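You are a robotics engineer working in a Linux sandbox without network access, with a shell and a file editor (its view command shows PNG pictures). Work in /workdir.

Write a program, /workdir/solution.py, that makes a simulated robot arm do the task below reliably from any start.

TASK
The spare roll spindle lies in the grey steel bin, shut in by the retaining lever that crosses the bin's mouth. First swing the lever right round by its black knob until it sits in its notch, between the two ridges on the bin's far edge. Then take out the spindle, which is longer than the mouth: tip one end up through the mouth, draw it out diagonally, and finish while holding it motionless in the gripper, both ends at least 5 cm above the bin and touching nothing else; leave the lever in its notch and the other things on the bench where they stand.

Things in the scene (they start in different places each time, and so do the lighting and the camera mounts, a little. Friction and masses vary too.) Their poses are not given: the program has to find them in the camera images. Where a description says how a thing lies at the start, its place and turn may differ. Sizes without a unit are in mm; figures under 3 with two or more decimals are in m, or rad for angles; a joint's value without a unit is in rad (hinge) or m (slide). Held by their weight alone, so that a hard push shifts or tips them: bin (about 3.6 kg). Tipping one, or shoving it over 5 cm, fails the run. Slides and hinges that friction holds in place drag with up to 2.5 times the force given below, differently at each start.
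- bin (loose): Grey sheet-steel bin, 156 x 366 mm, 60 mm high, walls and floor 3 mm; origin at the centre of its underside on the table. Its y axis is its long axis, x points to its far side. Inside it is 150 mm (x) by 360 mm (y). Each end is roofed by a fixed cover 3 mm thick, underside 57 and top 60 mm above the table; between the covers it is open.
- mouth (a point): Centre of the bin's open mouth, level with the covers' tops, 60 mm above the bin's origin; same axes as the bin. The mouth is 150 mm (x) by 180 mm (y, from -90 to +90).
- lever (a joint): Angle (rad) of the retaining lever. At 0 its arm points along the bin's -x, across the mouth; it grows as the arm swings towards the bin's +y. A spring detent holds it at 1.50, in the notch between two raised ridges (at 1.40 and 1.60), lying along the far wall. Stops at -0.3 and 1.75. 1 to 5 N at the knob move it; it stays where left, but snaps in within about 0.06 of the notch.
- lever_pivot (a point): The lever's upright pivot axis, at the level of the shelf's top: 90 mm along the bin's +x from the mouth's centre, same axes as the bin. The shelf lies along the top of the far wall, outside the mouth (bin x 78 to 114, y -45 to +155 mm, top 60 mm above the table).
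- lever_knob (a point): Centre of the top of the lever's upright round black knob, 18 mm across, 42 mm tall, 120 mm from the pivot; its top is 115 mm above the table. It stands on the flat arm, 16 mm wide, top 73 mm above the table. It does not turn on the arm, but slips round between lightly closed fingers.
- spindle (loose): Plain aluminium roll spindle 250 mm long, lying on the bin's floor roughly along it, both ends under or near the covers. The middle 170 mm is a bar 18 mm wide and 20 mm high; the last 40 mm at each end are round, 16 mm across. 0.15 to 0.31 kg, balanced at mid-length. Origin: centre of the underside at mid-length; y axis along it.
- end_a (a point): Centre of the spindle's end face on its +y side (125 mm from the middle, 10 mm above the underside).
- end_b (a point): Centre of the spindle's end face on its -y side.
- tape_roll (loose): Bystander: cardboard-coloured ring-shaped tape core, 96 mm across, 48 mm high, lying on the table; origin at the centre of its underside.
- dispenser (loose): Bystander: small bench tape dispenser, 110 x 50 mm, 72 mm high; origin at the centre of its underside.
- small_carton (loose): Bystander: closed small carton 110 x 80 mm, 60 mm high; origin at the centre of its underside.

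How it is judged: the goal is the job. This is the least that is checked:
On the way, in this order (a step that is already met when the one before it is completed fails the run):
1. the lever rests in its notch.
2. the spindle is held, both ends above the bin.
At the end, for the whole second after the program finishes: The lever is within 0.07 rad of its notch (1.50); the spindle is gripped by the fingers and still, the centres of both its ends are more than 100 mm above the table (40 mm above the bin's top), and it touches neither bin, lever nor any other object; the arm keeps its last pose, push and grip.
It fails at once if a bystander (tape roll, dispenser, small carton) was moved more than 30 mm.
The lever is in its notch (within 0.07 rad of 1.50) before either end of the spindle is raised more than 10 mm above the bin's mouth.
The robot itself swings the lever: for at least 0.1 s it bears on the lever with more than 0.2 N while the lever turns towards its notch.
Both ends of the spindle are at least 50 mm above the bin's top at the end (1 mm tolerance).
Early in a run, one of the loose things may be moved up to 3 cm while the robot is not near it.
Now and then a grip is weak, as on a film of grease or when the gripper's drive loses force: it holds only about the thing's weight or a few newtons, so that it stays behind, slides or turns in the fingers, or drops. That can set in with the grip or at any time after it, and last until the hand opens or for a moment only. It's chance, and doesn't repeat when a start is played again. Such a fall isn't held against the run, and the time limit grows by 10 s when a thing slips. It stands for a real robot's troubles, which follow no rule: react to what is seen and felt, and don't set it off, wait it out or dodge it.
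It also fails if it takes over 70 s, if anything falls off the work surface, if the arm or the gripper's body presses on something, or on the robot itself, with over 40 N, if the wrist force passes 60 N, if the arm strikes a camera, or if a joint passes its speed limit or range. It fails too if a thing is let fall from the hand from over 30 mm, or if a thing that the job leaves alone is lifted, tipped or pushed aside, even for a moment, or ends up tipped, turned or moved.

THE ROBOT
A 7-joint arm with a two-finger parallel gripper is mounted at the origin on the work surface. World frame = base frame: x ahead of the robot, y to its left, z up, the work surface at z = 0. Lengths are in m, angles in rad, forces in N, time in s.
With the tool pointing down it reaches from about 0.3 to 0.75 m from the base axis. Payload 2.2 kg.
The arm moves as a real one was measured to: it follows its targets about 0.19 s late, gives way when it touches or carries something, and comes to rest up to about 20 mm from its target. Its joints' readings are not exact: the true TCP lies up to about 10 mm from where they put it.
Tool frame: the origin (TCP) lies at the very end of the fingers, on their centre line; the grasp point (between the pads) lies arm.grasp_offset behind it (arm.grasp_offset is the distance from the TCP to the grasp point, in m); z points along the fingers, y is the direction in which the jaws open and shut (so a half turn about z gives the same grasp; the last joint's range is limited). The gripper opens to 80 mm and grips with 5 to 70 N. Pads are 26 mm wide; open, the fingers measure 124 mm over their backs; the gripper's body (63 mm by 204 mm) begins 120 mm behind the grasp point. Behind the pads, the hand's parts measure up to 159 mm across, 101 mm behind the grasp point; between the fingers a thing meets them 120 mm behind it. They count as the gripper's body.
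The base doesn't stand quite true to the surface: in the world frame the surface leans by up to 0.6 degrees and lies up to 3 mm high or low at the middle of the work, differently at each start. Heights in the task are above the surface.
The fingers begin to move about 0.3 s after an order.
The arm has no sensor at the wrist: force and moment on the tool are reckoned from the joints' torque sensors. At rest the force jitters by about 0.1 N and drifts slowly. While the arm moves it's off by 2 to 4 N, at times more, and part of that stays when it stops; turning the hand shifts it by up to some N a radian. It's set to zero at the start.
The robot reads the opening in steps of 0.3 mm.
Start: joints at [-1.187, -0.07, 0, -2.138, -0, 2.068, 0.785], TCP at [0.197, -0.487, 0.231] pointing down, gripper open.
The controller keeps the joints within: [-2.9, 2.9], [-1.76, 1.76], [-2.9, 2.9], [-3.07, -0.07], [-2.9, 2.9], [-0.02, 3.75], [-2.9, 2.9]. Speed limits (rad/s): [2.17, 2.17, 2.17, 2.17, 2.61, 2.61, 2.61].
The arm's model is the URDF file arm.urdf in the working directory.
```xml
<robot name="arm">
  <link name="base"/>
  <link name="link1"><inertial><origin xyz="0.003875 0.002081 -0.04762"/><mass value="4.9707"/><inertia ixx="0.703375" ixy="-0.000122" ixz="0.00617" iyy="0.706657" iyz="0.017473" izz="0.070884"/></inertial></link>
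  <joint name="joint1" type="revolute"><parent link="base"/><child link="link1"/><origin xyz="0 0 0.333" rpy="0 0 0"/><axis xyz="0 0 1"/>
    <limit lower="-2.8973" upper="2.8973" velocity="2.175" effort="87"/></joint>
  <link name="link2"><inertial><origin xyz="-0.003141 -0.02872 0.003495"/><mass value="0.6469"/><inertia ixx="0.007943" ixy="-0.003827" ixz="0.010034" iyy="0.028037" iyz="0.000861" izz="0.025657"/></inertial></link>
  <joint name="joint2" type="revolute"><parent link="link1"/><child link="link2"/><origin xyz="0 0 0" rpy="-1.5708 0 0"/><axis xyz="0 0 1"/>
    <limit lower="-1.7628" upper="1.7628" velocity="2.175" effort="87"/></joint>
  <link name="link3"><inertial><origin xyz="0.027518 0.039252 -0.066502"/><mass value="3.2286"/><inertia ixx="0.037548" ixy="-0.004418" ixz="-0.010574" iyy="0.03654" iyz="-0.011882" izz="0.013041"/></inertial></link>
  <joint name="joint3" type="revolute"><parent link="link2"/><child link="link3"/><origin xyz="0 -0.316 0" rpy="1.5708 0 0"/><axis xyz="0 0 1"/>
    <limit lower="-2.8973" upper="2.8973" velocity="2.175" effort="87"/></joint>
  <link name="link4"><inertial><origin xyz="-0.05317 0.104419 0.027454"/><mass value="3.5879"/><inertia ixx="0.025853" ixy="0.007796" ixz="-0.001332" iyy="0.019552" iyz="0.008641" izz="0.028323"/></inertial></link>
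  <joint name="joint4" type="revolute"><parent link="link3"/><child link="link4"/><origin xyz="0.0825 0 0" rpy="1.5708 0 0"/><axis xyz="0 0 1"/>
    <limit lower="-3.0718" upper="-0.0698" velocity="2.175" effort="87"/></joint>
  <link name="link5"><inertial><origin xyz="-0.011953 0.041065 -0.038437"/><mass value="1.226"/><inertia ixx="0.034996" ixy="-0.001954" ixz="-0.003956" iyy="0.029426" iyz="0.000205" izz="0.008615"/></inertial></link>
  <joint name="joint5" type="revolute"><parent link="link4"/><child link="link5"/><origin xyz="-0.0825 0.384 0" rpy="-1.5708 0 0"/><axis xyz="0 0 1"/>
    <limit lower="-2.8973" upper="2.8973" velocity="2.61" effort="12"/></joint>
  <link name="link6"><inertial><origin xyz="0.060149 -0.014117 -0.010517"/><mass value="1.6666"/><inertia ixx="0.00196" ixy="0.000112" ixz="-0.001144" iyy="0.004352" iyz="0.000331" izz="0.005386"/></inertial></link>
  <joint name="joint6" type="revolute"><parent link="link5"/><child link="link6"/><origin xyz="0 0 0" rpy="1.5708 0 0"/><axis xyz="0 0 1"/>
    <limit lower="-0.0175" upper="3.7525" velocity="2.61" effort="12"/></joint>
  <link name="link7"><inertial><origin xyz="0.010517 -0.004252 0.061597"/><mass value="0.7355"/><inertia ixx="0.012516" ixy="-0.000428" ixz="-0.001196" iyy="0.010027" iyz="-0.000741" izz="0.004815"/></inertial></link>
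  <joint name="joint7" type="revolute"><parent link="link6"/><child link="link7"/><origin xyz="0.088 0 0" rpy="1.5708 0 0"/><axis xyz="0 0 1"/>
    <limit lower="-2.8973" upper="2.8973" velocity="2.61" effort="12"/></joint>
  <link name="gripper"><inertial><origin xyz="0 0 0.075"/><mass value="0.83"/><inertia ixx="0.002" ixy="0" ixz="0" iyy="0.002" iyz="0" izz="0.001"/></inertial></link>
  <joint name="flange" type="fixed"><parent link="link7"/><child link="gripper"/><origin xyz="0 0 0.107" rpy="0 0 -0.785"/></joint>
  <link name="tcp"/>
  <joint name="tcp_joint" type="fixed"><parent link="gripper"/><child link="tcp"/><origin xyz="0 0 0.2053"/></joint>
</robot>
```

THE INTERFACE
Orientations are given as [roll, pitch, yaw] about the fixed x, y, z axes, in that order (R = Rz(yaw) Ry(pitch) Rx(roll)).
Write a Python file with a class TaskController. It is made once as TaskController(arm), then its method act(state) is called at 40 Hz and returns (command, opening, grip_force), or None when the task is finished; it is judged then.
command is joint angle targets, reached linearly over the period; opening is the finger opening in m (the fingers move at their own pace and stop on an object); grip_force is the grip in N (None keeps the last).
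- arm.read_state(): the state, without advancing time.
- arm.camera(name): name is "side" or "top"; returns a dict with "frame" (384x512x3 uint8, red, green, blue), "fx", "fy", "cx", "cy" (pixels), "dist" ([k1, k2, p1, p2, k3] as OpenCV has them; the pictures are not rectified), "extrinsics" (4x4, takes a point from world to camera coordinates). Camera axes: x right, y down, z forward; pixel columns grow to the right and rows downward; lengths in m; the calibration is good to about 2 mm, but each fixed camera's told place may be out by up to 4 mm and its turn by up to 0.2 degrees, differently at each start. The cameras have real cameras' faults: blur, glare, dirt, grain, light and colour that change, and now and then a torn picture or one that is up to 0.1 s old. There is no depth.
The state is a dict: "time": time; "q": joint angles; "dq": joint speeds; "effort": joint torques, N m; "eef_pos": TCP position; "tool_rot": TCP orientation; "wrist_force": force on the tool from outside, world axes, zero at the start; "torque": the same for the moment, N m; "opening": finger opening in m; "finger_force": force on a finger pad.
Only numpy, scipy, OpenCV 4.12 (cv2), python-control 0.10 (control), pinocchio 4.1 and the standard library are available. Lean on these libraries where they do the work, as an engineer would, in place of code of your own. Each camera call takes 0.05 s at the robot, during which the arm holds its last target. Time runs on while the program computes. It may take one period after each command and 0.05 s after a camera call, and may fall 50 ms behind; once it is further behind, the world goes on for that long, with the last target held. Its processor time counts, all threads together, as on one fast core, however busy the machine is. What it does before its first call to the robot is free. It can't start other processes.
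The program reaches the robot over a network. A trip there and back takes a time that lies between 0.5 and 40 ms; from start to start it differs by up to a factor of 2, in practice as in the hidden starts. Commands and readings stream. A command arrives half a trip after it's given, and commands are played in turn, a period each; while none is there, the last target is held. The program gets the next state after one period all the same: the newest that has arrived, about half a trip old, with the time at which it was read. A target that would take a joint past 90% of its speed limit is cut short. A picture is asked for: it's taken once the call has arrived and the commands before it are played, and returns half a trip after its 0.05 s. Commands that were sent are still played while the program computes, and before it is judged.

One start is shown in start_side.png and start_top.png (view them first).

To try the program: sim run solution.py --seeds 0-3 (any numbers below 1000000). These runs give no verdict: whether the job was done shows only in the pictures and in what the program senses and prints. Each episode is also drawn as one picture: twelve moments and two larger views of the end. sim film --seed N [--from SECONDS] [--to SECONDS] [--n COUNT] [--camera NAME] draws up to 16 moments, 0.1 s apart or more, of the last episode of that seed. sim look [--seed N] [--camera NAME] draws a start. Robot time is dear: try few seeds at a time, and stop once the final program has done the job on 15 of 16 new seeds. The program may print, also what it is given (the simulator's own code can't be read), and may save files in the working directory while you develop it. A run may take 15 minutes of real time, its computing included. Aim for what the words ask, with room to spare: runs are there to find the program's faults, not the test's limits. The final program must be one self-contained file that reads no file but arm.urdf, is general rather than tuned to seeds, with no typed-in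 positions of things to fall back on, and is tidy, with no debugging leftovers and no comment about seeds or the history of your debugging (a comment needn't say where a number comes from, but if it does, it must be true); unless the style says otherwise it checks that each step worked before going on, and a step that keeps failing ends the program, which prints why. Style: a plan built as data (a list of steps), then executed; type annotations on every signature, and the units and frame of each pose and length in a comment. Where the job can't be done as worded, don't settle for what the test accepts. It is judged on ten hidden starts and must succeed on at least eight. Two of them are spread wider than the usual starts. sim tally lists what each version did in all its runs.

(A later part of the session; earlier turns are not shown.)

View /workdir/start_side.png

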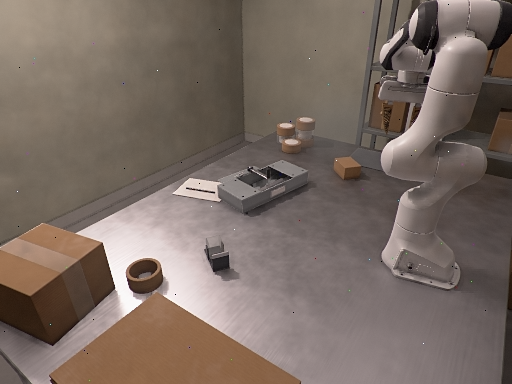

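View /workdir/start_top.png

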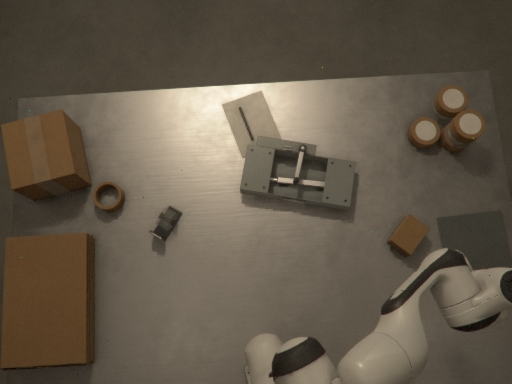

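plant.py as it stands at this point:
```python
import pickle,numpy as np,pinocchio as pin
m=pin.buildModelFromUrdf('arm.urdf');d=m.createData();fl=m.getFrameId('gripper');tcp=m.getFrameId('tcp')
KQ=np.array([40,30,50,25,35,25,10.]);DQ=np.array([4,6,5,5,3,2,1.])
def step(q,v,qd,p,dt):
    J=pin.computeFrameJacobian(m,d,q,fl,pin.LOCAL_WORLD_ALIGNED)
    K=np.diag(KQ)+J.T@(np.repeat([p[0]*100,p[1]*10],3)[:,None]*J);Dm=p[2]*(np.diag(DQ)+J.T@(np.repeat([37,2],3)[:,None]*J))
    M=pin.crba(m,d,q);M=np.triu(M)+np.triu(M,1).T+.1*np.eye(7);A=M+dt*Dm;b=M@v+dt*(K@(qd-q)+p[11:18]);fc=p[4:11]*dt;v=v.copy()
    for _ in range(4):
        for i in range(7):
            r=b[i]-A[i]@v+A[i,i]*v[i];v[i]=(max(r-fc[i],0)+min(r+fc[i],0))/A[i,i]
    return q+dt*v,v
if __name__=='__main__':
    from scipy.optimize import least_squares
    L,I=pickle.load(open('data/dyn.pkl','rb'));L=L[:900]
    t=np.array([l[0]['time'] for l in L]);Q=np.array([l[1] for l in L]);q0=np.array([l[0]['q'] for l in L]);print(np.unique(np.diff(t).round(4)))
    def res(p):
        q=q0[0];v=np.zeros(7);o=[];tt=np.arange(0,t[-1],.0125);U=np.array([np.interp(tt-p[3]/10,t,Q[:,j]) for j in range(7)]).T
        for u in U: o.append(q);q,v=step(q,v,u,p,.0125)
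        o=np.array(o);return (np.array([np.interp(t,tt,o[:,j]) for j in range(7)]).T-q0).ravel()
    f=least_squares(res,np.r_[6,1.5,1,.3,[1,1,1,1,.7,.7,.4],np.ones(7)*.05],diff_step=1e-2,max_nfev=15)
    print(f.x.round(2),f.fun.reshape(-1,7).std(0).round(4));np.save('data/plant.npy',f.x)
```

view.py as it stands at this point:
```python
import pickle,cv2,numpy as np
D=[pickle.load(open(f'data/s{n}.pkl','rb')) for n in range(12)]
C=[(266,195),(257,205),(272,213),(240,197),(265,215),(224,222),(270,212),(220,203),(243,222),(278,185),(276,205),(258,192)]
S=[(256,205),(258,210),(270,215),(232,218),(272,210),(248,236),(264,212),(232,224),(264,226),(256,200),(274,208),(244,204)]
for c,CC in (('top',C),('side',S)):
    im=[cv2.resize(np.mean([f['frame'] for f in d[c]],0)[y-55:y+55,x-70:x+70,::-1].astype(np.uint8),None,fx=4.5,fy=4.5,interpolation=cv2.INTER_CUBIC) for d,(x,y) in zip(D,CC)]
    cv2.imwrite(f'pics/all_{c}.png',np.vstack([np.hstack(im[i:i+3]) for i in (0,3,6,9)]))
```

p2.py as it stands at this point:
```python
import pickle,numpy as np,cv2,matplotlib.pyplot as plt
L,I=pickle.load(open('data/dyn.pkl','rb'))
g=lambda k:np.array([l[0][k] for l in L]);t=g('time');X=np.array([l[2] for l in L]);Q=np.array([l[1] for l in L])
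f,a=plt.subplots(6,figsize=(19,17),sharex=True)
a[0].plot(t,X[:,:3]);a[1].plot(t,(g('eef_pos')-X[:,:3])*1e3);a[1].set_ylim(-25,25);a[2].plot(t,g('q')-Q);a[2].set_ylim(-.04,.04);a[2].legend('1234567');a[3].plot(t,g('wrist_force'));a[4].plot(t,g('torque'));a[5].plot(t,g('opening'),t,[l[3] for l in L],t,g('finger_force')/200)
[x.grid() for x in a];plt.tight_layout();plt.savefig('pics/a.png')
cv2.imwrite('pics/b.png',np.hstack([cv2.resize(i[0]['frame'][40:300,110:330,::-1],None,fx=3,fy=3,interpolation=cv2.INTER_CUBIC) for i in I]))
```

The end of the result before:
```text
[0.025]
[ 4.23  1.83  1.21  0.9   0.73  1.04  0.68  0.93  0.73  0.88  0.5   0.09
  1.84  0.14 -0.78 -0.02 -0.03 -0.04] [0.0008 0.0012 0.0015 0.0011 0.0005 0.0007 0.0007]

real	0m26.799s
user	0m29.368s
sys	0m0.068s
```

```bash
cd /workdir; cat > tune.py <<'E'
from plant import *
from collections import deque
from scipy.spatial.transform import Rotation as Ro
from multiprocessing import Pool
import itertools
P=np.load('data/plant.npy')
def fk(q): pin.framesForwardKinematics(m,d,q);return d.oMf[tcp].copy()
def ik(q,x):
    q=q.copy();R=Ro.from_euler('xyz',[np.pi,x[4],x[3]]).as_matrix()
    for _ in range(5):
        J=pin.computeFrameJacobian(m,d,q,tcp,pin.LOCAL_WORLD_ALIGNED);T=fk(q);q+=np.linalg.solve(np.vstack([J,np.eye(7)[2]]),np.r_[x[:3]-T.translation,pin.log3(R@T.rotation.T),-q[2]])
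    return q
q=np.array([-1.187,-0.07,0,-2.138,0,2.068,.785]);x=np.array([.197,-.487,.231,-1.187,0]);REF=[];ends=[]
for y,T in [([.5,0,.15,1.5,0],3),([.5,0,.09,1.5,0],.8),([.505,0,.09,0,0],1.4),([.5,0,.02,0,0],1.5),([.5,.05,.02,0,0],1.5),([.5,.04,.02,0,0],.5),([.5,.04,.06,0,.3],1.5),([.5,-.05,.1,0,.4],1.5)]:
    y=np.array(y)
    for u in np.r_[np.linspace(0,1,int(T*40)),np.ones(20)]: q=ik(q,x+(y-x)*u**3*(10-15*u+6*u*u));REF.append(q)
    x=y;ends.append(len(REF)-1)
def run(c,delay,fs):
    kp,ki,ff,lam,v0=c;p=P.copy();p[4:11]*=fs;q=REF[0];v=np.zeros(7);I=np.zeros(7);U=[q]*10;E=[];H=deque([q]*5,5)
    for r in REF:
        H.append(r);vr=(H[-1]-H[-2])*40;a=(H[-1]-2*H[-2]+H[-3])*1600;e=H[0]-q
        J=pin.computeFrameJacobian(m,d,r,fl,pin.LOCAL_WORLD_ALIGNED)
        K=np.diag(KQ)+J.T@(np.repeat([420,18],3)[:,None]*J);Dm=1.2*(np.diag(DQ)+J.T@(np.repeat([37,2],3)[:,None]*J))
        M=pin.crba(m,d,r);M=np.triu(M)+np.triu(M,1).T
        I+=ki*e/40
        U.append(r+I+kp*e+np.linalg.solve(K,Dm@vr+M@a+ff*P[4:11]*np.tanh((vr+lam*e)/v0)))
        E.append(np.linalg.norm(fk(q).translation-fk(H[0]).translation)*1e3)
        for k in (0,.5):
            s=len(U)-1+k-delay*40;i=int(s);q,v=step(q,v,U[i]+(s-i)*(U[i+1]-U[i]),p,.0125)
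    E=np.array(E);return E[ends].mean(),E[ends].max(),E[140:].mean(),E[140:].max()
def f(c):
    r=np.array([run(c,dl,fs) for dl,fs in[(.09,1),(.07,1.4),(.125,.6),(.12,1.4)]]);return c,r[0].round(1),r.max(0).round(1)
R=Pool(4).map(f,list(itertools.product([0,.4,.8],[2,3.5,5],[.6,.9],[0,1.5],[.005,.02])))
for r in sorted(R,key=lambda r:r[2][:3].sum())[:14]:print(*r)
E
OMP_NUM_THREADS=1 python tune.py
```

```text
(0.4, 2, 0.9, 1.5, 0.005) [0.7 1.3 0.7 2.7] [1.7 3.2 1.8 5.6]
(0.8, 2, 0.9, 1.5, 0.005) [0.6 1.2 0.6 2.3] [1.9 3.1 1.7 5.9]
(0.4, 3.5, 0.6, 1.5, 0.02) [1.1 1.9 1.5 3.9] [1.2 3.3 2.4 6.9]
(0.8, 2, 0.9, 0, 0.005) [0.7 1.3 0.7 2.4] [1.8 3.2 1.9 5.9]
(0.8, 2, 0.6, 1.5, 0.005) [0.8 1.4 0.9 2.7] [1.5 3.5 2.  6.2]
(0.8, 2, 0.9, 1.5, 0.02) [1.1 1.8 1.1 2.7] [1.8 3.3 1.9 5.9]
(0.8, 3.5, 0.6, 1.5, 0.005) [0.6 1.1 0.8 3. ] [1.2 3.7 2.1 7.2]
(0.4, 3.5, 0.6, 1.5, 0.005) [0.9 2.1 1.3 3.5] [1.2 3.6 2.3 7. ]
(0.8, 3.5, 0.6, 1.5, 0.02) [0.8 1.4 1.2 3.7] [1.2 3.6 2.3 6.8]
(0.4, 3.5, 0.9, 0, 0.02) [1.4 2.3 1.7 4.4] [1.7 3.3 2.3 6.9]
(0.4, 3.5, 0.9, 0, 0.005) [1.1 2.2 1.3 3.6] [1.7 3.4 2.3 6.9]
(0.8, 3.5, 0.9, 0, 0.02) [1.  1.8 1.4 4.4] [1.5 3.6 2.3 6.7]
(0.8, 3.5, 0.6, 0, 0.005) [0.8 1.1 1.1 4.2] [1.5 3.4 2.5 7.2]
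(0.8, 3.5, 0.6, 0, 0.02) [0.9 1.5 1.3 3.6] [1.5 3.6 2.5 6.8]
```

```bash
cd /workdir; cat > solution.py <<'E'
"""Swing the bin's retaining lever into its notch, then lift the spindle out and hold it.

Units are m, rad, N and s throughout. Frames:
  world    the robot's base frame, z up.
  bin      origin at the centre of the bin's underside, x to its far side, y along it, z up.
  tool     origin at the fingertips (TCP), z along the fingers, y the way the jaws open.
  spindle  origin on its axis at mid-length, y along it, z through its top face.
A pose named or described as "in" a frame is a pin.SE3 that maps into that frame.

The cameras find the bin by its cover screws; touching the cover and the knob then ties that
estimate to the arm's own readings. The job itself is the list in TaskController.make_plan.
"""
from collections import deque
from dataclasses import dataclass
from typing import Any, Callable, Generator, Iterator, Optional, Sequence

import cv2
import numpy as np
import pinocchio as pin
from scipy.interpolate import PchipInterpolator
from scipy.ndimage import gaussian_filter, map_coordinates
from scipy.optimize import minimize
from scipy.spatial.transform import Rotation

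Array = np.ndarray
Action = Iterator[None]                    # yields once per control period
Guarded = Generator[None, None, bool]      # an Action that returns whether its guard stopped it

# Bin and lever: lengths in m, bin frame; angles in rad.
FLOOR_Z, TOP_Z = 0.003, 0.060
MOUTH_X, MOUTH_Y, END_WALL_Y = 0.075, 0.090, 0.180          # half sizes
SCREWS = np.array([(x, y, 0.061) for x in (-0.060, 0.060)   # measured in top-camera pictures
                   for y in (-0.165, -0.105, 0.105, 0.165)])
PIVOT_X, LEVER_LENGTH, LEVER_TOP_Z = 0.090, 0.120, 0.073
KNOB_WIDTH, KNOB_TOP_Z = 0.018, 0.115
NOTCH = 1.50

# Spindle: lengths in m, spindle frame.
HALF_LENGTH, HALF_BAR, BAR_WIDTH, HALF_HEIGHT = 0.125, 0.085, 0.018, 0.010

PERIOD = 0.025     # s


class StepFailed(Exception):
    """A step's check found that it did not work."""


def require(condition: bool, complaint: str) -> None:
    if not condition:
        raise StepFailed(complaint)


def grid(*axes: Sequence[float]) -> Array:
    """Every combination of the axes' values, the combination along the last dimension."""
    return np.stack(np.meshgrid(*axes, indexing="ij"), axis=-1)


def planar_pose(place: Sequence[float]) -> pin.SE3:
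    """Pose in the world of a thing that stands on the table at (x m, y m, yaw rad)."""
    return pin.SE3(pin.rpy.rpyToMatrix(0.0, 0.0, place[2]), np.array([place[0], place[1], 0.0]))


def transform(pose: pin.SE3, points: Array) -> Array:
    """Points (..., 3) in m, mapped by the pose."""
    return points @ pose.rotation.T + pose.translation


def lever_point(angle: Any, along: Any, across: Any, z: Any) -> Array:
    """Point (m, bin frame) given along and across the lever's arm (m) at a lever angle (rad)."""
    cos, sin = np.cos(angle), np.sin(angle)
    return np.stack(np.broadcast_arrays(PIVOT_X - along * cos + across * sin,
                                        along * sin + across * cos, z), axis=-1)


# ------------------------------------------------------------------------------------- vision

class View:
    """One camera's picture of the still scene, in log brightness, and the bin's place in it."""

    def __init__(self, shots: list[dict[str, Any]]) -> None:
        self.camera = shots[0]
        logs = [np.log(shot["frame"].mean(axis=2, dtype=np.float32) + 8) for shot in shots]
        self.image = np.median([log - log.mean() for log in logs], axis=0)
        self.bin_place = np.zeros(3)    # x m, y m, yaw rad in the world, as this camera has it
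        xx, yy, xy = (gaussian_filter(self.image, 1.0, order=o) for o in ((0, 2), (2, 0), (1, 1)))
        curvature = (xx + yy) / 2 - np.hypot((xx - yy) / 2, xy)
        self.dots = np.maximum(curvature, 0) / (np.abs(curvature) + 0.015)    # 0..1, dark dots

    def sample(self, image: Array, points: Array, order: int = 1) -> Array:
        """The image's values at points (..., 3) in m, world frame."""
        camera = self.camera
        seen = transform(pin.SE3(np.asarray(camera["extrinsics"])), points)
        x, y = seen[..., 0] / seen[..., 2], seen[..., 1] / seen[..., 2]
        k1, k2, p1, p2, k3 = camera["dist"]
        r2 = x * x + y * y
        radial = 1 + r2 * (k1 + r2 * (k2 + r2 * k3))
        column = camera["fx"] * (x * radial + 2 * p1 * x * y + p2 * (r2 + 2 * x * x)) + camera["cx"]
        row = camera["fy"] * (y * radial + 2 * p2 * x * y + p1 * (r2 + 2 * y * y)) + camera["cy"]
        return map_coordinates(image, [row, column], order=order, mode="nearest", prefilter=False)

    def brightness(self, points: Array) -> Array:
        """Log brightness at points (..., 3) in m, bin frame."""
        return self.sample(self.image, transform(planar_pose(self.bin_place), points))

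    def find_bin(self, around: Sequence[float], reach: float, turn: float) -> float:
        """Fit the screw pattern within reach (m) and turn (rad) of a world (x, y, yaw).

        Sets bin_place and returns the quality of the match, 0 to 1.
        """
        cell, margin = 0.0025, 72    # m per cell of the overhead map; cells that the screws span
        size = 2 * round(reach / cell) + 1
        steps = (np.arange(size + 2 * margin) - size // 2 - margin) * cell
        plane = grid(around[0] + steps, around[1] + steps, [SCREWS[0, 2]])[:, :, 0]
        dots = cv2.dilate(self.sample(self.dots, plane), np.ones((3, 3), np.uint8))
        dots = cv2.GaussianBlur(dots, (3, 3), 0)
        matches = []
        for yaw in around[2] + np.arange(-turn, turn, 0.02):
            corners = np.rint(transform(planar_pose((0, 0, yaw)), SCREWS) / cell).astype(int) + margin
            score = sum(dots[i:i + size, j:j + size] for i, j, _ in corners)
            i, j = np.unravel_index(score.argmax(), score.shape)
            matches.append((score[i, j], *plane[i + margin, j + margin, :2], yaw))
        start = np.array(max(matches)[1:])

        def mismatch(place: Array) -> float:
            return -float(self.sample(self.dots, transform(planar_pose(place), SCREWS), 3).mean())

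        simplex = start + np.vstack([np.zeros(3), np.diag([0.002, 0.002, 0.01])])
        fit = minimize(mismatch, start, method="Nelder-Mead", options={"initial_simplex": simplex})
        self.bin_place = fit.x
        return -fit.fun


def find_lever(top: View, side: View) -> float:
    """The lever's angle (rad), from its dark knob in both views and its arm's edges from above."""
    angles = np.arange(-0.3, 1.75, 0.005)
    angle = angles[:, None]
    ring = np.linspace(0, 2 * np.pi, 12, endpoint=False)
    inner, outer = (top.brightness(lever_point(angle, LEVER_LENGTH + radius * np.cos(ring),
                                               radius * np.sin(ring), 0.097))
                    for radius in (0.005, 0.015))
    score = np.tanh((outer - inner) / 0.2).mean(axis=1)

    along = np.linspace(0.025, 0.095, 15)
    for flank in (-1, 1):
        on, off = (top.brightness(lever_point(angle, along, flank * across, LEVER_TOP_Z))
                   for across in (0.005, 0.012))
        score += 0.3 * np.tanh((on - off) / 0.2).mean(axis=1)

    axis = lever_point(angle, LEVER_LENGTH, 0.0, np.linspace(0.080, 0.110, 6))
    rightwards = planar_pose(side.bin_place).rotation.T @ side.camera["extrinsics"][0][:3]
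    for flank in (-1, 1):
        on, off = (side.brightness(axis + flank * across * rightwards) for across in (0.004, 0.014))
        score += 0.4 * np.tanh((off - on) / 0.3).mean(axis=1)
    return float(angles[gaussian_filter(score, 2).argmax()])


#SPINDLE_VISION
def find_spindle(top: View) -> Array:
    c = grid(np.arange(-.066, .066, .001), np.arange(-.3, .3, .01)).reshape(-1, 2)
    y = np.linspace(-.075, .075, 21)
    def b(c, y, a):
        return top.brightness(np.stack(np.broadcast_arrays(c[..., :1] - np.tan(c[..., 1:]) * y + a, y, .023), -1))
    s = np.tanh(np.minimum(b(c, y, .005) - b(c, y, .013), b(c, y, -.005) - b(c, y, -.013)) / .3).mean(1)
    c = c[s.argmax()]
    ys = np.arange(-.04, .04, .001)
    t = 0
    for e in (-1, 1):
        yy = ys + e * HALF_BAR
        t = t + np.where(abs(yy) < .084, sum(b(c, yy - e * .004, a) - b(c, yy + e * .004, a) for a in (-.007, .007)), .1)
    y = ys[t.argmax()]
    return np.array([c[0] - np.tan(c[1]) * y, y, .013, 0, c[1]])
#END


# ------------------------------------------------------------------------------------- motion

class Robot:
    """Kinematics, and a servo loop round the soft arm that takes out its lag, sag and stiction.

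    A hand pose is (x, y, z, pitch, roll, yaw) in the bin frame: the TCP in m; then, in rad, how
    the downward-pointing hand is tipped about its jaw axis, leans along that axis, and is turned
    about the vertical. At yaw 0 the jaws open along the bin's x.
    """

    # A spring-damper model of the arm that reproduces a logged motion.
    JOINT_STIFFNESS = np.diag([40.0, 30, 50, 25, 35, 25, 10])       # N m/rad
    JOINT_DAMPING = np.diag([4.8, 7.2, 6.0, 6.0, 3.6, 2.4, 1.2])    # N m s/rad
    FLANGE_STIFFNESS = np.diag([420.0] * 3 + [18.0] * 3)            # N/m, N m/rad
    FLANGE_DAMPING = np.diag([44.0] * 3 + [2.4] * 3)                # N s/m, N m s/rad
    FRICTION = np.array([0.73, 1.04, 0.68, 0.93, 0.73, 0.88, 0.5])  # N m
    DELAY = 4                                                       # periods
    POINTING_DOWN = np.array([[0.0, 1, 0], [1, 0, 0], [0, 0, -1]])  # tool axes in the bin frame

    def __init__(self) -> None:
        self.model = pin.buildModelFromUrdf("arm.urdf")
        self.data = self.model.createData()
        self.tcp, self.flange = self.model.getFrameId("tcp"), self.model.getFrameId("gripper")
        self.bin = pin.SE3.Identity()    # the bin's pose in the world, as the joints read it
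        self.state: dict[str, Any] = {}
        self.references: deque[Array] = deque(maxlen=self.DELAY + 1)    # joint angles, rad
        self.command = np.zeros(7)       # joint targets, rad
        self.integral = np.zeros(7)      # rad
        self.opening = 0.08              # m
        self.grip_force = 20.0           # N

    def update(self, state: dict[str, Any]) -> None:
        self.state = state
        if not self.references:
            self.command = np.array(state["q"])
            self.stop()

    def stop(self) -> None:
        """Take the place where the arm is for the place where it should be."""
        self.references.extend([np.array(self.state["q"])] * (self.DELAY + 1))
        self.command = self.references[-1] + self.integral

    def tool(self, q: Array) -> pin.SE3:
        """The tool's pose in the world at joint angles q (rad)."""
        pin.framesForwardKinematics(self.model, self.data, q)
        return self.data.oMf[self.tcp].copy()

    def jacobian(self, q: Array, frame: int) -> Array:
        return pin.computeFrameJacobian(self.model, self.data, q, frame, pin.LOCAL_WORLD_ALIGNED)

    def joint_step(self, q: Array, twist: Array) -> Array:
        """Joint change (rad) for a small tool motion (m, rad; world axes), keeping joint 3 still."""
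        jacobian = self.jacobian(q, self.tcp) * [1, 1, 0, 1, 1, 1, 1]
        return jacobian.T @ np.linalg.solve(jacobian @ jacobian.T + 1e-4 * np.eye(6), twist)

    def solve(self, hand: Array) -> Array:
        """Joint angles (rad) for a hand pose close to the last one."""
        goal = self.bin * pin.SE3(pin.rpy.rpyToMatrix(*hand[3:]) @ self.POINTING_DOWN, hand[:3])
        q = self.references[-1]
        for _ in range(3):
            tool = self.tool(q)
            q = q + self.joint_step(q, np.r_[goal.translation - tool.translation,
                                             pin.log3(goal.rotation @ tool.rotation.T)])
        return np.clip(q, self.model.lowerPositionLimit + 0.1, self.model.upperPositionLimit - 0.1)

    def hand_at(self, q: Array) -> Array:
        """The hand pose at joint angles q (rad), its yaw unwrapped to follow the last joint."""
        tool = self.bin.actInv(self.tool(q))
        angles = pin.rpy.matrixToRpy(tool.rotation @ self.POINTING_DOWN)
        angles[2] += 2 * np.pi * round((self.easy_yaw(tool.translation) - q[6] - angles[2]) / (2 * np.pi))
        return np.r_[tool.translation, angles]

    def easy_yaw(self, point: Array) -> float:
        """The hand's yaw (rad) with the last joint at mid-range, over a point (m, bin frame)."""
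        outwards = self.bin.rotation.T @ transform(self.bin, point)
        return float(np.arctan2(outwards[1], outwards[0])) - np.pi / 4

    @property
    def hand(self) -> Array:
        """The measured hand pose."""
        return self.hand_at(np.array(self.state["q"]))

    @property
    def aim(self) -> Array:
        """The hand pose last asked for."""
        return self.hand_at(self.references[-1])

    @property
    def lag(self) -> Array:
        """From the TCP to where it should be by now (m, bin axes)."""
        return self.hand_at(self.references[0])[:3] - self.hand[:3]

    @property
    def force(self) -> Array:
        """Outside force on the tool (N, bin axes); biased, so only its changes count."""
        return self.bin.rotation.T @ self.state["wrist_force"]

    def track(self, hand: Array, soft: Optional[Array] = None) -> None:
        """Servo to a hand pose for one period, giving way along the unit vector soft (bin axes)."""
        q = self.solve(hand)
        speed = (q - self.references[-1]) / PERIOD
        acceleration = (q - 2 * self.references[-1] + self.references[-2]) / PERIOD ** 2
        self.references.append(q)
        error = self.references[0] - self.state["q"]
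        if soft is not None:
            error -= self.joint_step(q, np.r_[self.bin.rotation @ soft * (soft @ self.lag), 0, 0, 0])
        self.integral = np.clip(self.integral + 2.5 * PERIOD * np.clip(error, -0.02, 0.02), -0.06, 0.06)
        jacobian = self.jacobian(q, self.flange)
        stiffness = self.JOINT_STIFFNESS + jacobian.T @ self.FLANGE_STIFFNESS @ jacobian
        damping = self.JOINT_DAMPING + jacobian.T @ self.FLANGE_DAMPING @ jacobian
        torque = (pin.crba(self.model, self.data, q) @ np.clip(acceleration, -5, 5) + damping @ speed
                  + 0.75 * self.FRICTION * np.tanh((speed + 1.5 * error) / 0.008))
        self.command = np.clip(q + self.integral + 0.6 * error + np.linalg.solve(stiffness, torque),
                               self.model.lowerPositionLimit + 0.03, self.model.upperPositionLimit - 0.03)

    def follow(self, path: Callable[[float], Array], duration: float, settle: float = 0.3,
               guard: Optional[Callable[[], bool]] = None,
               soft: Optional[Callable[[float], Array]] = None) -> Guarded:
        """Ease along hand poses path(0..1), then settle (s); stop at once if the guard trips."""
        for time in np.arange(PERIOD, duration + settle + PERIOD, PERIOD):
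            share = (1 - np.cos(np.pi * min(time / duration, 1.0))) / 2
            self.track(path(share), soft(share) if soft else None)
            yield
            if guard and guard():
                self.stop()
                return True
        return False

    def move(self, *hands: Sequence[float], speed: float = 0.25, settle: float = 0.3,
             guard: Optional[Callable[[], bool]] = None) -> Guarded:
        """Move smoothly through hand poses at a mean speed (m/s)."""
        poses = np.vstack([self.aim, *hands])
        legs = np.diff(poses, axis=0)
        times = np.cumsum(np.max([np.linalg.norm(legs[:, :3], axis=1) / speed,
                                  np.linalg.norm(legs[:, 3:5], axis=1) / 0.4,
                                  np.abs(legs[:, 5]) / 1.1], axis=0) + 0.01)
        path = PchipInterpolator(np.r_[0, times] / times[-1], poses)
        return (yield from self.follow(path, float(np.hypot(times[-1], 0.45)), settle, guard))

    def probe(self, direction: Array, distance: float, touching: Callable[[], bool]) -> Guarded:
        """Creep along a unit vector (bin axes) until something is touched, at most distance (m)."""
        start = self.aim
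        for travel in np.arange(0, distance, 0.022 * PERIOD):
            self.track(start + np.r_[travel * direction, 0, 0, 0])
            yield
            if touching():
                self.stop()
                return True
        return False

    def pushed(self, limit: float) -> Callable[[], bool]:
        """A guard that trips when the force on the tool has changed by limit (N) from now."""
        before = self.force
        return lambda: bool(np.linalg.norm(self.force - before) > limit)

    def pad_touches(self) -> bool:
        return self.state["finger_force"] > 0.2

    def wait(self, duration: float) -> Action:
        """Keep the last command for a duration (s)."""
        for _ in range(round(duration / PERIOD)):
            yield

    def set_jaws(self, opening: float, force: float) -> Action:
        """Order an opening (m) and a grip (N), and wait until the fingers have stopped."""
        self.opening, self.grip_force = opening, force
        yield from self.wait(0.4)
        for _ in range(12):
            before = self.state["opening"]
            yield from self.wait(0.1)
            if abs(self.state["opening"] - before) < 0.0005:
                return


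# ------------------------------------------------------------------------------------ the job

@dataclass(frozen=True)
class Step:
    name: str
    action: Callable[[], Action]     # raises StepFailed unless its check passes
    back_off: Callable[[], Action]   # frees the hand after a failure
    resume_at: str                   # the step to go on from after a failure


class TaskController:
    TRIES = 3           # failures of one step that end the program
    TRAVEL_Z = 0.15     # m, bin frame: fingertips clear of the knob and the bystanders
    KNOB_GRIP_Z = 0.084  # m, bin frame: fingertips just above the lever's arm
    HOLD_Z = 0.17       # m, bin frame: the spindle's axis at the end
    GRIP_DEPTH = 0.007  # m, spindle frame: fingertips below its axis

    def __init__(self, arm: Any) -> None:
        cv2.setNumThreads(1)
        self.arm = arm
        self.robot = Robot()
        self.views: dict[str, View] = {}    # by camera, the latest with the arm out of the way
        self.lever = 0.0                    # rad, as last seen
        self.spindle = np.zeros(5)          # spindle pose, as last seen
        self.low_end = 1.0                  # sign of the bin y of the end that leaves the bin last
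        self.grip_point = np.zeros(3)       # m, spindle frame: the TCP while it is held
        self.running = self.execute(self.make_plan())

    def act(self, state: dict[str, Any]) -> Optional[tuple[Array, float, float]]:
        self.robot.update(state)
        try:
            next(self.running)
        except StopIteration:
            return None
        return self.robot.command, self.robot.opening, self.robot.grip_force

    def make_plan(self) -> list[Step]:
        return [
            Step("find the bin", self.survey, self.pause, "find the bin"),
            Step("touch the cover", self.touch_cover, self.stand_aside, "find the bin"),
            Step("hover over the knob", self.hover_over_knob, self.stand_aside, "find the bin"),
            Step("grip the knob", self.grip_knob, self.leave_knob, "find the bin"),
            Step("swing the lever", self.swing_lever, self.leave_knob, "check the lever"),
            Step("check the lever", self.check_lever, self.pause, "hover over the knob"),
            Step("grip the spindle", self.grip_spindle, self.leave_spindle, "check the lever"),
            Step("tuck one end", self.tuck_end, self.leave_spindle, "check the lever"),
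            Step("draw it out", self.draw_out, self.leave_spindle, "check the lever"),
            Step("check the hold", self.check_hold, self.leave_spindle, "check the lever"),
        ]

    def execute(self, plan: list[Step]) -> Action:
        names = [step.name for step in plan]
        failures = dict.fromkeys(names, 0)
        index = 0
        while index < len(plan):
            step = plan[index]
            try:
                yield from step.action()
                index += 1
            except StepFailed as failure:
                print(f"{self.robot.state['time']:.1f} s: '{step.name}' failed: {failure}")
                failures[step.name] += 1
                if failures[step.name] == self.TRIES:
                    print(f"Giving up: '{step.name}' failed {self.TRIES} times.")
                    return
                yield from step.back_off()
                index = names.index(step.resume_at)
        print("Done: the lever is in its notch and the spindle is held above the bin.")

    # Looking

    def look(self, camera: str, shots: int) -> View:
        return View([self.arm.camera(camera) for _ in range(shots)])

    def look_at_bin(self, around: Sequence[float], reach: float, turn: float) -> None:
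        """Find the bin within reach (m) and turn (rad) of a world (x, y, yaw), then its lever."""
        top, side = self.look("top", 5), self.look("side", 3)
        require(top.find_bin(around, reach, turn) > 0.3, "the bin's screws are not to be seen")
        side.find_bin(top.bin_place, 0.025, 0.02)
        self.views = {"top": top, "side": side}
        self.lever = find_lever(top, side)

    def survey(self) -> Action:
        """Search all of the bench that the arm reaches ahead of it."""
        self.look_at_bin((0.5, 0.0, 0.0), 0.38, np.pi / 2)
        self.robot.bin = planar_pose(self.views["top"].bin_place)
        yield

    def pause(self) -> Action:
        yield from self.robot.wait(0.2)

    def raised(self) -> Array:
        """The present hand pose, brought up to the travel height if it is below."""
        hand = self.robot.aim
        hand[2] = max(hand[2], self.TRAVEL_Z)
        return hand

    def stand_aside(self) -> Action:
        """Swing the arm to the right of the bin, out of both cameras' lines of sight."""
        robot = self.robot
        bearing = np.arctan2(robot.bin.translation[1], robot.bin.translation[0]) - 0.75
        aside = transform(robot.bin.inverse(), np.array([0.4 * np.cos(bearing), 0.4 * np.sin(bearing), 0.18]))
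        if np.linalg.norm(robot.aim[:3] - aside) > 0.02:
            yield from robot.move(self.raised(), [*aside, 0, 0, -0.6], speed=0.3, settle=0.15)

    # The lever

    def touch_cover(self) -> Action:
        """Find the bin's height in the arm's readings by touching a cover with shut fingers."""
        robot = self.robot
        robot.opening = 0.0
        spot = (0.0, -(MOUTH_Y + END_WALL_Y) / 2)    # m, bin frame
        yield from robot.move([*spot, self.TRAVEL_Z, 0, 0, -0.6], [*spot, TOP_Z + 0.022, 0, 0, -0.5])
        touched = yield from robot.probe(np.array([0, 0, -1.0]), 0.045, robot.pad_touches)
        require(touched, "felt no cover where it was seen")
        robot.bin.translation[2] += robot.hand[2] - TOP_Z

    def at_knob(self, angle: float, z: float, turn: float) -> Array:
        """Hand pose on the knob's axis at a lever angle (rad) and height z (m, bin frame), the
        jaws turned by turn (rad) from opening along the lever's arm."""
        return np.r_[lever_point(angle, LEVER_LENGTH, 0.0, z), 0, 0, turn - angle]

    def hover_over_knob(self) -> Action:
        """Go above the knob and make sure that the bin is still where it was seen."""
        self.robot.opening = 0.065
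        yield from self.robot.move(self.raised(), self.at_knob(self.lever, KNOB_TOP_Z + 0.02, 0.0))
        before, side = self.views["side"].bin_place, self.look("side", 3)
        side.find_bin(before, 0.045, 0.2)
        require(np.all(np.abs(side.bin_place - before) < (0.005, 0.005, 0.03)), "the bin has moved")

    def feel_knob(self) -> Action:
        """Shut the jaws lightly on the knob; where the first pad meets it corrects the bin's pose."""
        robot = self.robot
        yield from robot.wait(0.15)
        robot.grip_force = 5.0
        forces = deque([robot.force] * 8, maxlen=8)
        hand, opening = robot.hand, robot.state["opening"]
        for _ in range(round(2.0 / PERIOD)):
            robot.opening = max(robot.opening - 0.06 * PERIOD, 0.0)
            yield
            if robot.pad_touches():
                break
            forces.append(robot.force)
            hand, opening = robot.hand, robot.state["opening"]
        gap = ((opening + robot.state["opening"]) / 2 - KNOB_WIDTH) / 2    # m, at the other pad
        require(robot.pad_touches() and gap > -0.003, "the jaws missed the knob")
        push = np.zeros(3)
        for _ in range(4):
            push += robot.force - np.median(forces, axis=0)
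            yield
        jaw_axis = np.array([np.cos(hand[5]), np.sin(hand[5]), 0.0])
        felt = hand[:3] + np.sign(push @ jaw_axis) * max(gap, 0.0) * jaw_axis    # m, bin frame
        seen = lever_point(self.lever, LEVER_LENGTH, 0.0, hand[2])
        robot.bin.translation += robot.bin.rotation @ jaw_axis * ((felt - seen) @ jaw_axis)

    def swing_turn(self) -> float:
        """Of the two turns (rad) that put the jaws across the lever, the easier for the wrist."""
        middle = self.at_knob((self.lever + NOTCH) / 2, self.KNOB_GRIP_Z, 0.0)
        return float(np.copysign(np.pi / 2, self.robot.easy_yaw(middle[:3]) - middle[5]))

    def grip_knob(self) -> Action:
        """Feel the knob along the lever, then across it, and keep hold of it that way."""
        robot = self.robot
        blocked = yield from robot.move(self.at_knob(self.lever, self.KNOB_GRIP_Z, 0.0),
                                        speed=0.07, guard=robot.pad_touches)
        require(not blocked, "a finger came down on something")
        yield from self.feel_knob()
        robot.opening, robot.grip_force = 0.06, 20.0
        yield from robot.wait(0.45)
        robot.stop()
        yield from robot.move(self.at_knob(self.lever, self.KNOB_GRIP_Z, self.swing_turn()))
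        yield from self.feel_knob()
        yield from robot.set_jaws(0.0, 20.0)
        require(self.holds(KNOB_WIDTH), "the knob is not between the pads")

    def holds(self, width: float) -> bool:
        """Whether the shut jaws stand on something about this wide (m)."""
        return -0.005 < self.robot.state["opening"] - width < 0.006

    def swing_lever(self) -> Action:
        """Carry the knob round its arc, giving way along the lever's arm, and let go."""
        robot = self.robot
        robot.stop()
        start = float(np.arctan2(robot.aim[1], PIVOT_X - robot.aim[0]))
        turn = self.swing_turn()
        offset = robot.aim - self.at_knob(start, self.KNOB_GRIP_Z, turn)

        def arc(share: float) -> Array:
            return self.at_knob(start + share * (NOTCH - start), self.KNOB_GRIP_Z, turn) + (1 - share) * offset

        def radial(share: float) -> Array:
            angle = start + share * (NOTCH - start)
            return np.array([-np.cos(angle), np.sin(angle), 0.0])

        jammed = yield from robot.follow(arc, 0.8 + 1.4 * abs(NOTCH - start), 0.5, robot.pushed(32), radial)
        require(not jammed, "the lever jammed")
        require(self.holds(KNOB_WIDTH), "the knob slipped out of the fingers")
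        yield from robot.set_jaws(0.05, 20.0)

    def leave_knob(self) -> Action:
        yield from self.robot.set_jaws(0.06, 20.0)
        yield from self.stand_aside()

    def check_lever(self) -> Action:
        """Stand aside and look again, following any shift of the bin."""
        yield from self.stand_aside()
        before = self.views["top"].bin_place
        self.look_at_bin(before, 0.06, 0.3)
        after = planar_pose(self.views["top"].bin_place)
        after.translation += self.robot.bin.translation - planar_pose(before).translation
        self.robot.bin = after
        require(abs(self.lever - NOTCH) < 0.045, f"the lever stands at {self.lever:.2f} rad")

    # The spindle
#SPINDLE_STEPS
    def carrying(self, spindle: Sequence[float]) -> Array:
        angles = np.array([spindle[3], 0.0, spindle[4]])
        return np.r_[spindle[:3] + pin.rpy.rpyToMatrix(angles) @ self.grip_point, angles]

    def grip_spindle(self) -> Action:
        robot = self.robot
        self.spindle = find_spindle(self.views["top"])
        self.low_end = np.copysign(1.0, self.spindle[1])
        self.grip_point = np.array([0, 0, -self.GRIP_DEPTH])
        grasp = self.carrying(self.spindle)
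        grasp[4] = -np.sign(grasp[0]) * np.clip((abs(grasp[0]) - 0.023) / 0.055, 0, 0.33)
        robot.opening = 0.036
        up = np.r_[pin.rpy.rpyToMatrix(grasp[3:])[:, 2], 0, 0, 0]
        yield from robot.move(grasp + 0.15 * up, grasp + 0.07 * up, settle=0.1)
        yield from robot.move(grasp, speed=0.06, guard=robot.pad_touches)
        require(robot.hand[2] - grasp[2] < 0.006, "a finger came down on something")
        yield from robot.set_jaws(0.0, 50.0)
        require(self.holds(BAR_WIDTH), "the spindle is not between the pads")
        robot.stop()
        self.grip_point[2] += robot.hand[2] - grasp[2]

    def tuck_end(self) -> Action:
        robot = self.robot
        towards = np.array([0, self.low_end, 0])
        yield from robot.move(robot.aim + [0, 0, .005, 0, 0, 0], self.carrying([0, self.low_end * 0.03, 0.021, 0, 0]), speed=0.05)
        f = robot.force
        hit = yield from robot.probe(towards, 0.045, lambda: (f - robot.force) @ towards > 3 and robot.lag @ towards > 0.003)
        require(hit, "no wall")
        self.grip_point[1] = robot.hand[1] - self.low_end * (END_WALL_Y - HALF_LENGTH)

    def draw_out(self) -> Action:
        robot = self.robot
        way = [(0.171, 0.020, 0.02), (0.169, 0.018, 0.245), (0.125, 0.020, 0.35), (0.070, 0.035, 0.38), (0.065, 0.1, 0.3), (HALF_LENGTH, self.HOLD_Z, 0)]
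        s = self.low_end
        hands = [self.carrying([0, s * (y - HALF_LENGTH * np.cos(a)), z + HALF_LENGTH * np.sin(a), -s * a, 0]) for y, z, a in way]
        yield from robot.move(hands[0], speed=0.05, settle=0.1)
        j = yield from robot.move(*hands[1:], speed=0.065, guard=robot.pushed(12))
        require(not j, "jam")

    def check_hold(self) -> Action:
        self.look("top", 3), self.look("side", 3)
        require(self.holds(BAR_WIDTH), "lost")
        yield

    def leave_spindle(self) -> Action:
        yield from self.robot.set_jaws(0.036, 20)
#END
E
cat > t1.py <<'E'
import pickle,time
from solution import *
for n in range(12):
    d=pickle.load(open(f'data/s{n}.pkl','rb'));t=time.process_time()
    T,S=View(d['top']),View(d['side'][:3]);a=T.find_bin((.5,0,0),.38,np.pi/2);b=S.find_bin(T.bin_place,.025,.02)
    print(n,round(a,2),round(b,2),T.bin_place.round(3),((S.bin_place-T.bin_place)*1e3).round(1),round(find_lever(T,S),3),find_spindle(T).round(3),round(time.process_time()-t,2), round(T.find_bin((.2,-.4,0),.25,1.5),2))
E
python t1.py
cat > tail.py <<'E'

import pickle as _pk
_Base=TaskController
class TaskController(_Base):
    def __init__(s,arm):
        s.log=[];s.looks=[];s.marks=[];s.cur='';s.t0=0;s.done=set();super().__init__(arm)
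    def make_plan(s):
        def wrap(st):
            def a():
                s.cur=st.name;s.t0=s.robot.state['time'];s.marks.append((s.t0,st.name))
                if VERBOSE: print(f"  {s.t0:.1f} {st.name} bin",(s.robot.bin.translation*1e3).round(1),'lev',round(s.lever,3),'sp',s.spindle.round(3),'gp',(s.grip_point*1e3).round(1))
                yield from st.action()
            return Step(st.name,a,st.back_off,st.resume_at)
        return [wrap(x) for x in super().make_plan()]
    def look(s,c,n):
        sh=[s.arm.camera(c) for _ in range(n)];s.looks.append(dict(step=s.cur,cam=c,shots=sh,hand=s.robot.hand,bin=s.robot.bin.homogeneous,gp=s.grip_point.copy(),t=s.robot.state['time']));return View(sh)
    def act(s,st):
        r=super().act(st);s.log.append((st,s.robot.references[0],s.robot.hand,s.robot.lag,s.robot.force))
        if r is None or st['time']>79:
            k='%d_%d'%tuple(abs(s.looks[0]['shots'][0]['extrinsics'][:2,3]*1e4))
            print('log',k,'lever',round(s.lever,3),'gp',(s.grip_point*1e3).round(1),'sp',s.spindle.round(3),'bin',s.views['top'].bin_place.round(2));_pk.dump((s.log,s.looks,s.marks),open(f'/workdir/data/{TAG}_{k}.pkl','wb'));return None
        return FAULT(s,st,r)
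E
cat > mk.sh <<'E'
(cat solution.py; echo "TAG='$1';VERBOSE=$2;FAULT=lambda s,st,r:r"; [ -n "$3" ] && cat $3; cat tail.py) > dev.py
E
cat > pl.py <<'E'
import pickle,sys,numpy as np,matplotlib.pyplot as plt
L,K,M=pickle.load(open(sys.argv[1],'rb'));g=lambda k:np.array([l[0][k] for l in L]);t=g('time');c=lambda i:np.array([l[i] for l in L])
f,a=plt.subplots(5,figsize=(19,13),sharex=True)
a[0].plot(t,c(2)[:,:3]*1e3);a[0].set_ylim(-150,200);a[1].plot(t,c(3)*1e3);a[1].set_ylim(-10,10);a[2].plot(t,c(1)-g('q'));a[2].set_ylim(-.03,.03);a[3].plot(t,c(4));a[4].plot(t,g('opening')*1e3,t,g('finger_force'))
for x in a:
    x.grid();[x.axvline(m[0],c='k',lw=.5) for m in M]
[a[0].text(m[0],150,m[1],rotation=30) for m in M]
if len(sys.argv)>2:a[0].set_xlim(*map(float,sys.argv[2:4]))
plt.subplots_adjust(.04,.03,.99,.98,0,.07);plt.savefig('pics/a.png')
E
bash mk.sh a 1; sim run dev.py --seeds 0-1
```

```text
0 0.68 0.49 [ 0.568 -0.007 -0.317] [-8.5  2.2  4.3] 0.095 [0.007 0.023 0.013 0.    0.05 ] 0.27 0.22
1 0.7 0.45 [ 0.523  0.044 -0.086] [-0.4 -4.9  1.1] 0.1 [-0.013 -0.007  0.013  0.    -0.02 ] 0.24 0.29
2 0.74 0.57 [ 0.471  0.005 -0.192] [-2.2  5.5 -2.5] 0.205 [-0.022 -0.003  0.013  0.    -0.07 ] 0.19 0.38
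3 0.74 0.64 [ 0.553  0.105 -0.198] [0.8 6.1 4.4] 0.3 [-0.001 -0.007  0.013  0.    -0.09 ] 0.17 0.26
4 0.73 0.53 [ 0.493  0.002 -0.484] [-1.9  6.5 -5.3] -0.04 [-0.013  0.008  0.013  0.    -0.04 ] 0.21 0.38
5 0.73 0.58 [0.479 0.147 0.353] [ 1.1 -0.   4.8] -0.18 [-0.024 -0.006  0.013  0.    -0.09 ] 0.21 0.31
6 0.73 0.56 [ 0.505 -0.018 -0.185] [ 4.5 -2.8 -8.6] 0.2 [ 0.013  0.009  0.013  0.    -0.04 ] 0.24 0.3
7 0.73 0.6 [0.518 0.173 0.108] [ 4.8 -0.  -1.1] 0.24 [-0.014  0.02   0.013  0.     0.09 ] 0.25 0.23
8 0.76 0.62 [0.476 0.07  0.235] [-2.2 -2.3  2.1] -0.15 [ 0.009 -0.006  0.013  0.    -0.04 ] 0.24 0.26
9 0.73 0.46 [ 0.604 -0.038  0.542] [-11.5  17.6  10.7] -0.195 [0.033 0.002 0.013 0.    0.01 ] 0.18 0.28
10 0.74 0.52 [ 0.505 -0.041 -0.323] [-3.   7.5  4.8] 0.035 [-0.005 -0.017  0.013  0.     0.1  ] 0.18 0.37
11 0.67 0.6 [ 0.573  0.042 -0.345] [6.6 3.9 0.7] 0.33 [-0.021  0.022  0.013  0.    -0.09 ] 0.17 0.18
seed 0: ran (32.16 s, 0.05 s of it while the program computed)
  peaks (forces smoothed over 0.04 s; joint_speed as a share of its limit): {'wrist_N': 7.04, 'joint_speed': 0.63}
  printed:
      0.0 find the bin bin [0. 0. 0.] lev 0.0 sp [0. 0. 0. 0. 0.] gp [0. 0. 0.]
      0.5 touch the cover bin [568.4  -7.1   0. ] lev 0.095 sp [0. 0. 0. 0. 0.] gp [0. 0. 0.]
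      4.0 hover over the knob bin [568.4  -7.1   3.8] lev 0.095 sp [0. 0. 0. 0. 0.] gp [0. 0. 0.]
      5.4 grip the knob bin [568.4  -7.1   3.8] lev 0.095 sp [0. 0. 0. 0. 0.] gp [0. 0. 0.]
      12.0 swing the lever bin [569.5 -13.3   3.8] lev 0.095 sp [0. 0. 0. 0. 0.] gp [0. 0. 0.]
      16.1 check the lever bin [569.5 -13.3   3.8] lev 0.095 sp [0. 0. 0. 0. 0.] gp [0. 0. 0.]
      18.3 grip the spindle bin [569.5 -13.3   3.8] lev 1.49 sp [0. 0. 0. 0. 0.] gp [0. 0. 0.]
      23.2 tuck one end bin [569.5 -13.3   3.8] lev 1.49 sp [0.007 0.022 0.013 0.    0.04 ] gp [ 0.   0.  -6.7]
      25.6 draw it out bin [569.5 -13.3   3.8] lev 1.49 sp [0.007 0.022 0.013 0.    0.04 ] gp [ 0.   1.8 -6.7]
      30.5 check the hold bin [569.5 -13.3   3.8] lev 1.49 sp [0.007 0.022 0.013 0.    0.04 ] gp [ 0.   1.8 -6.7]
    Done: the lever is in its notch and the spindle is held above the bin.
    log 196_5317 lever 1.49 gp [ 0.   1.8 -6.7] sp [0.007 0.022 0.013 0.    0.04 ] bin [ 0.57 -0.01 -0.32]
seed 1: ran (31.86 s, 0.11 s of it while the program computed)
  peaks (forces smoothed over 0.04 s; joint_speed as a share of its limit): {'wrist_N': 10.34, 'joint_speed': 0.62}
  printed:
      0.0 find the bin bin [0. 0. 0.] lev 0.0 sp [0. 0. 0. 0. 0.] gp [0. 0. 0.]
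      0.5 touch the cover bin [523.5  44.4   0. ] lev 0.1 sp [0. 0. 0. 0. 0.] gp [0. 0. 0.]
      4.2 hover over the knob bin [523.5  44.4   2. ] lev 0.1 sp [0. 0. 0. 0. 0.] gp [0. 0. 0.]
      5.6 grip the knob bin [523.5  44.4   2. ] lev 0.1 sp [0. 0. 0. 0. 0.] gp [0. 0. 0.]
      11.7 swing the lever bin [532.9  32.9   2. ] lev 0.1 sp [0. 0. 0. 0. 0.] gp [0. 0. 0.]
      15.8 check the lever bin [532.9  32.9   2. ] lev 0.1 sp [0. 0. 0. 0. 0.] gp [0. 0. 0.]
      18.0 grip the spindle bin [530.5  33.6   2. ] lev 1.49 sp [0. 0. 0. 0. 0.] gp [0. 0. 0.]
      22.6 tuck one end bin [530.5  33.6   2. ] lev 1.49 sp [-0.013 -0.004  0.013  0.    -0.02 ] gp [ 0.   0.  -6.8]
      25.2 draw it out bin [530.5  33.6   2. ] lev 1.49 sp [-0.013 -0.004  0.013  0.    -0.02 ] gp [ 0.  -1.3 -6.8]
      30.2 check the hold bin [530.5  33.6   2. ] lev 1.49 sp [-0.013 -0.004  0.013  0.    -0.02 ] gp [ 0.  -1.3 -6.8]
    Done: the lever is in its notch and the spindle is held above the bin.
    log 422_5297 lever 1.49 gp [ 0.  -1.3 -6.8] sp [-0.013 -0.004  0.013  0.    -0.02 ] bin [ 0.52  0.05 -0.09]
seed 0 drawn, picture: /workdir/pics/film_15_0.png
seed 1 drawn, picture: /workdir/pics/film_15_1.png
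2 run
```

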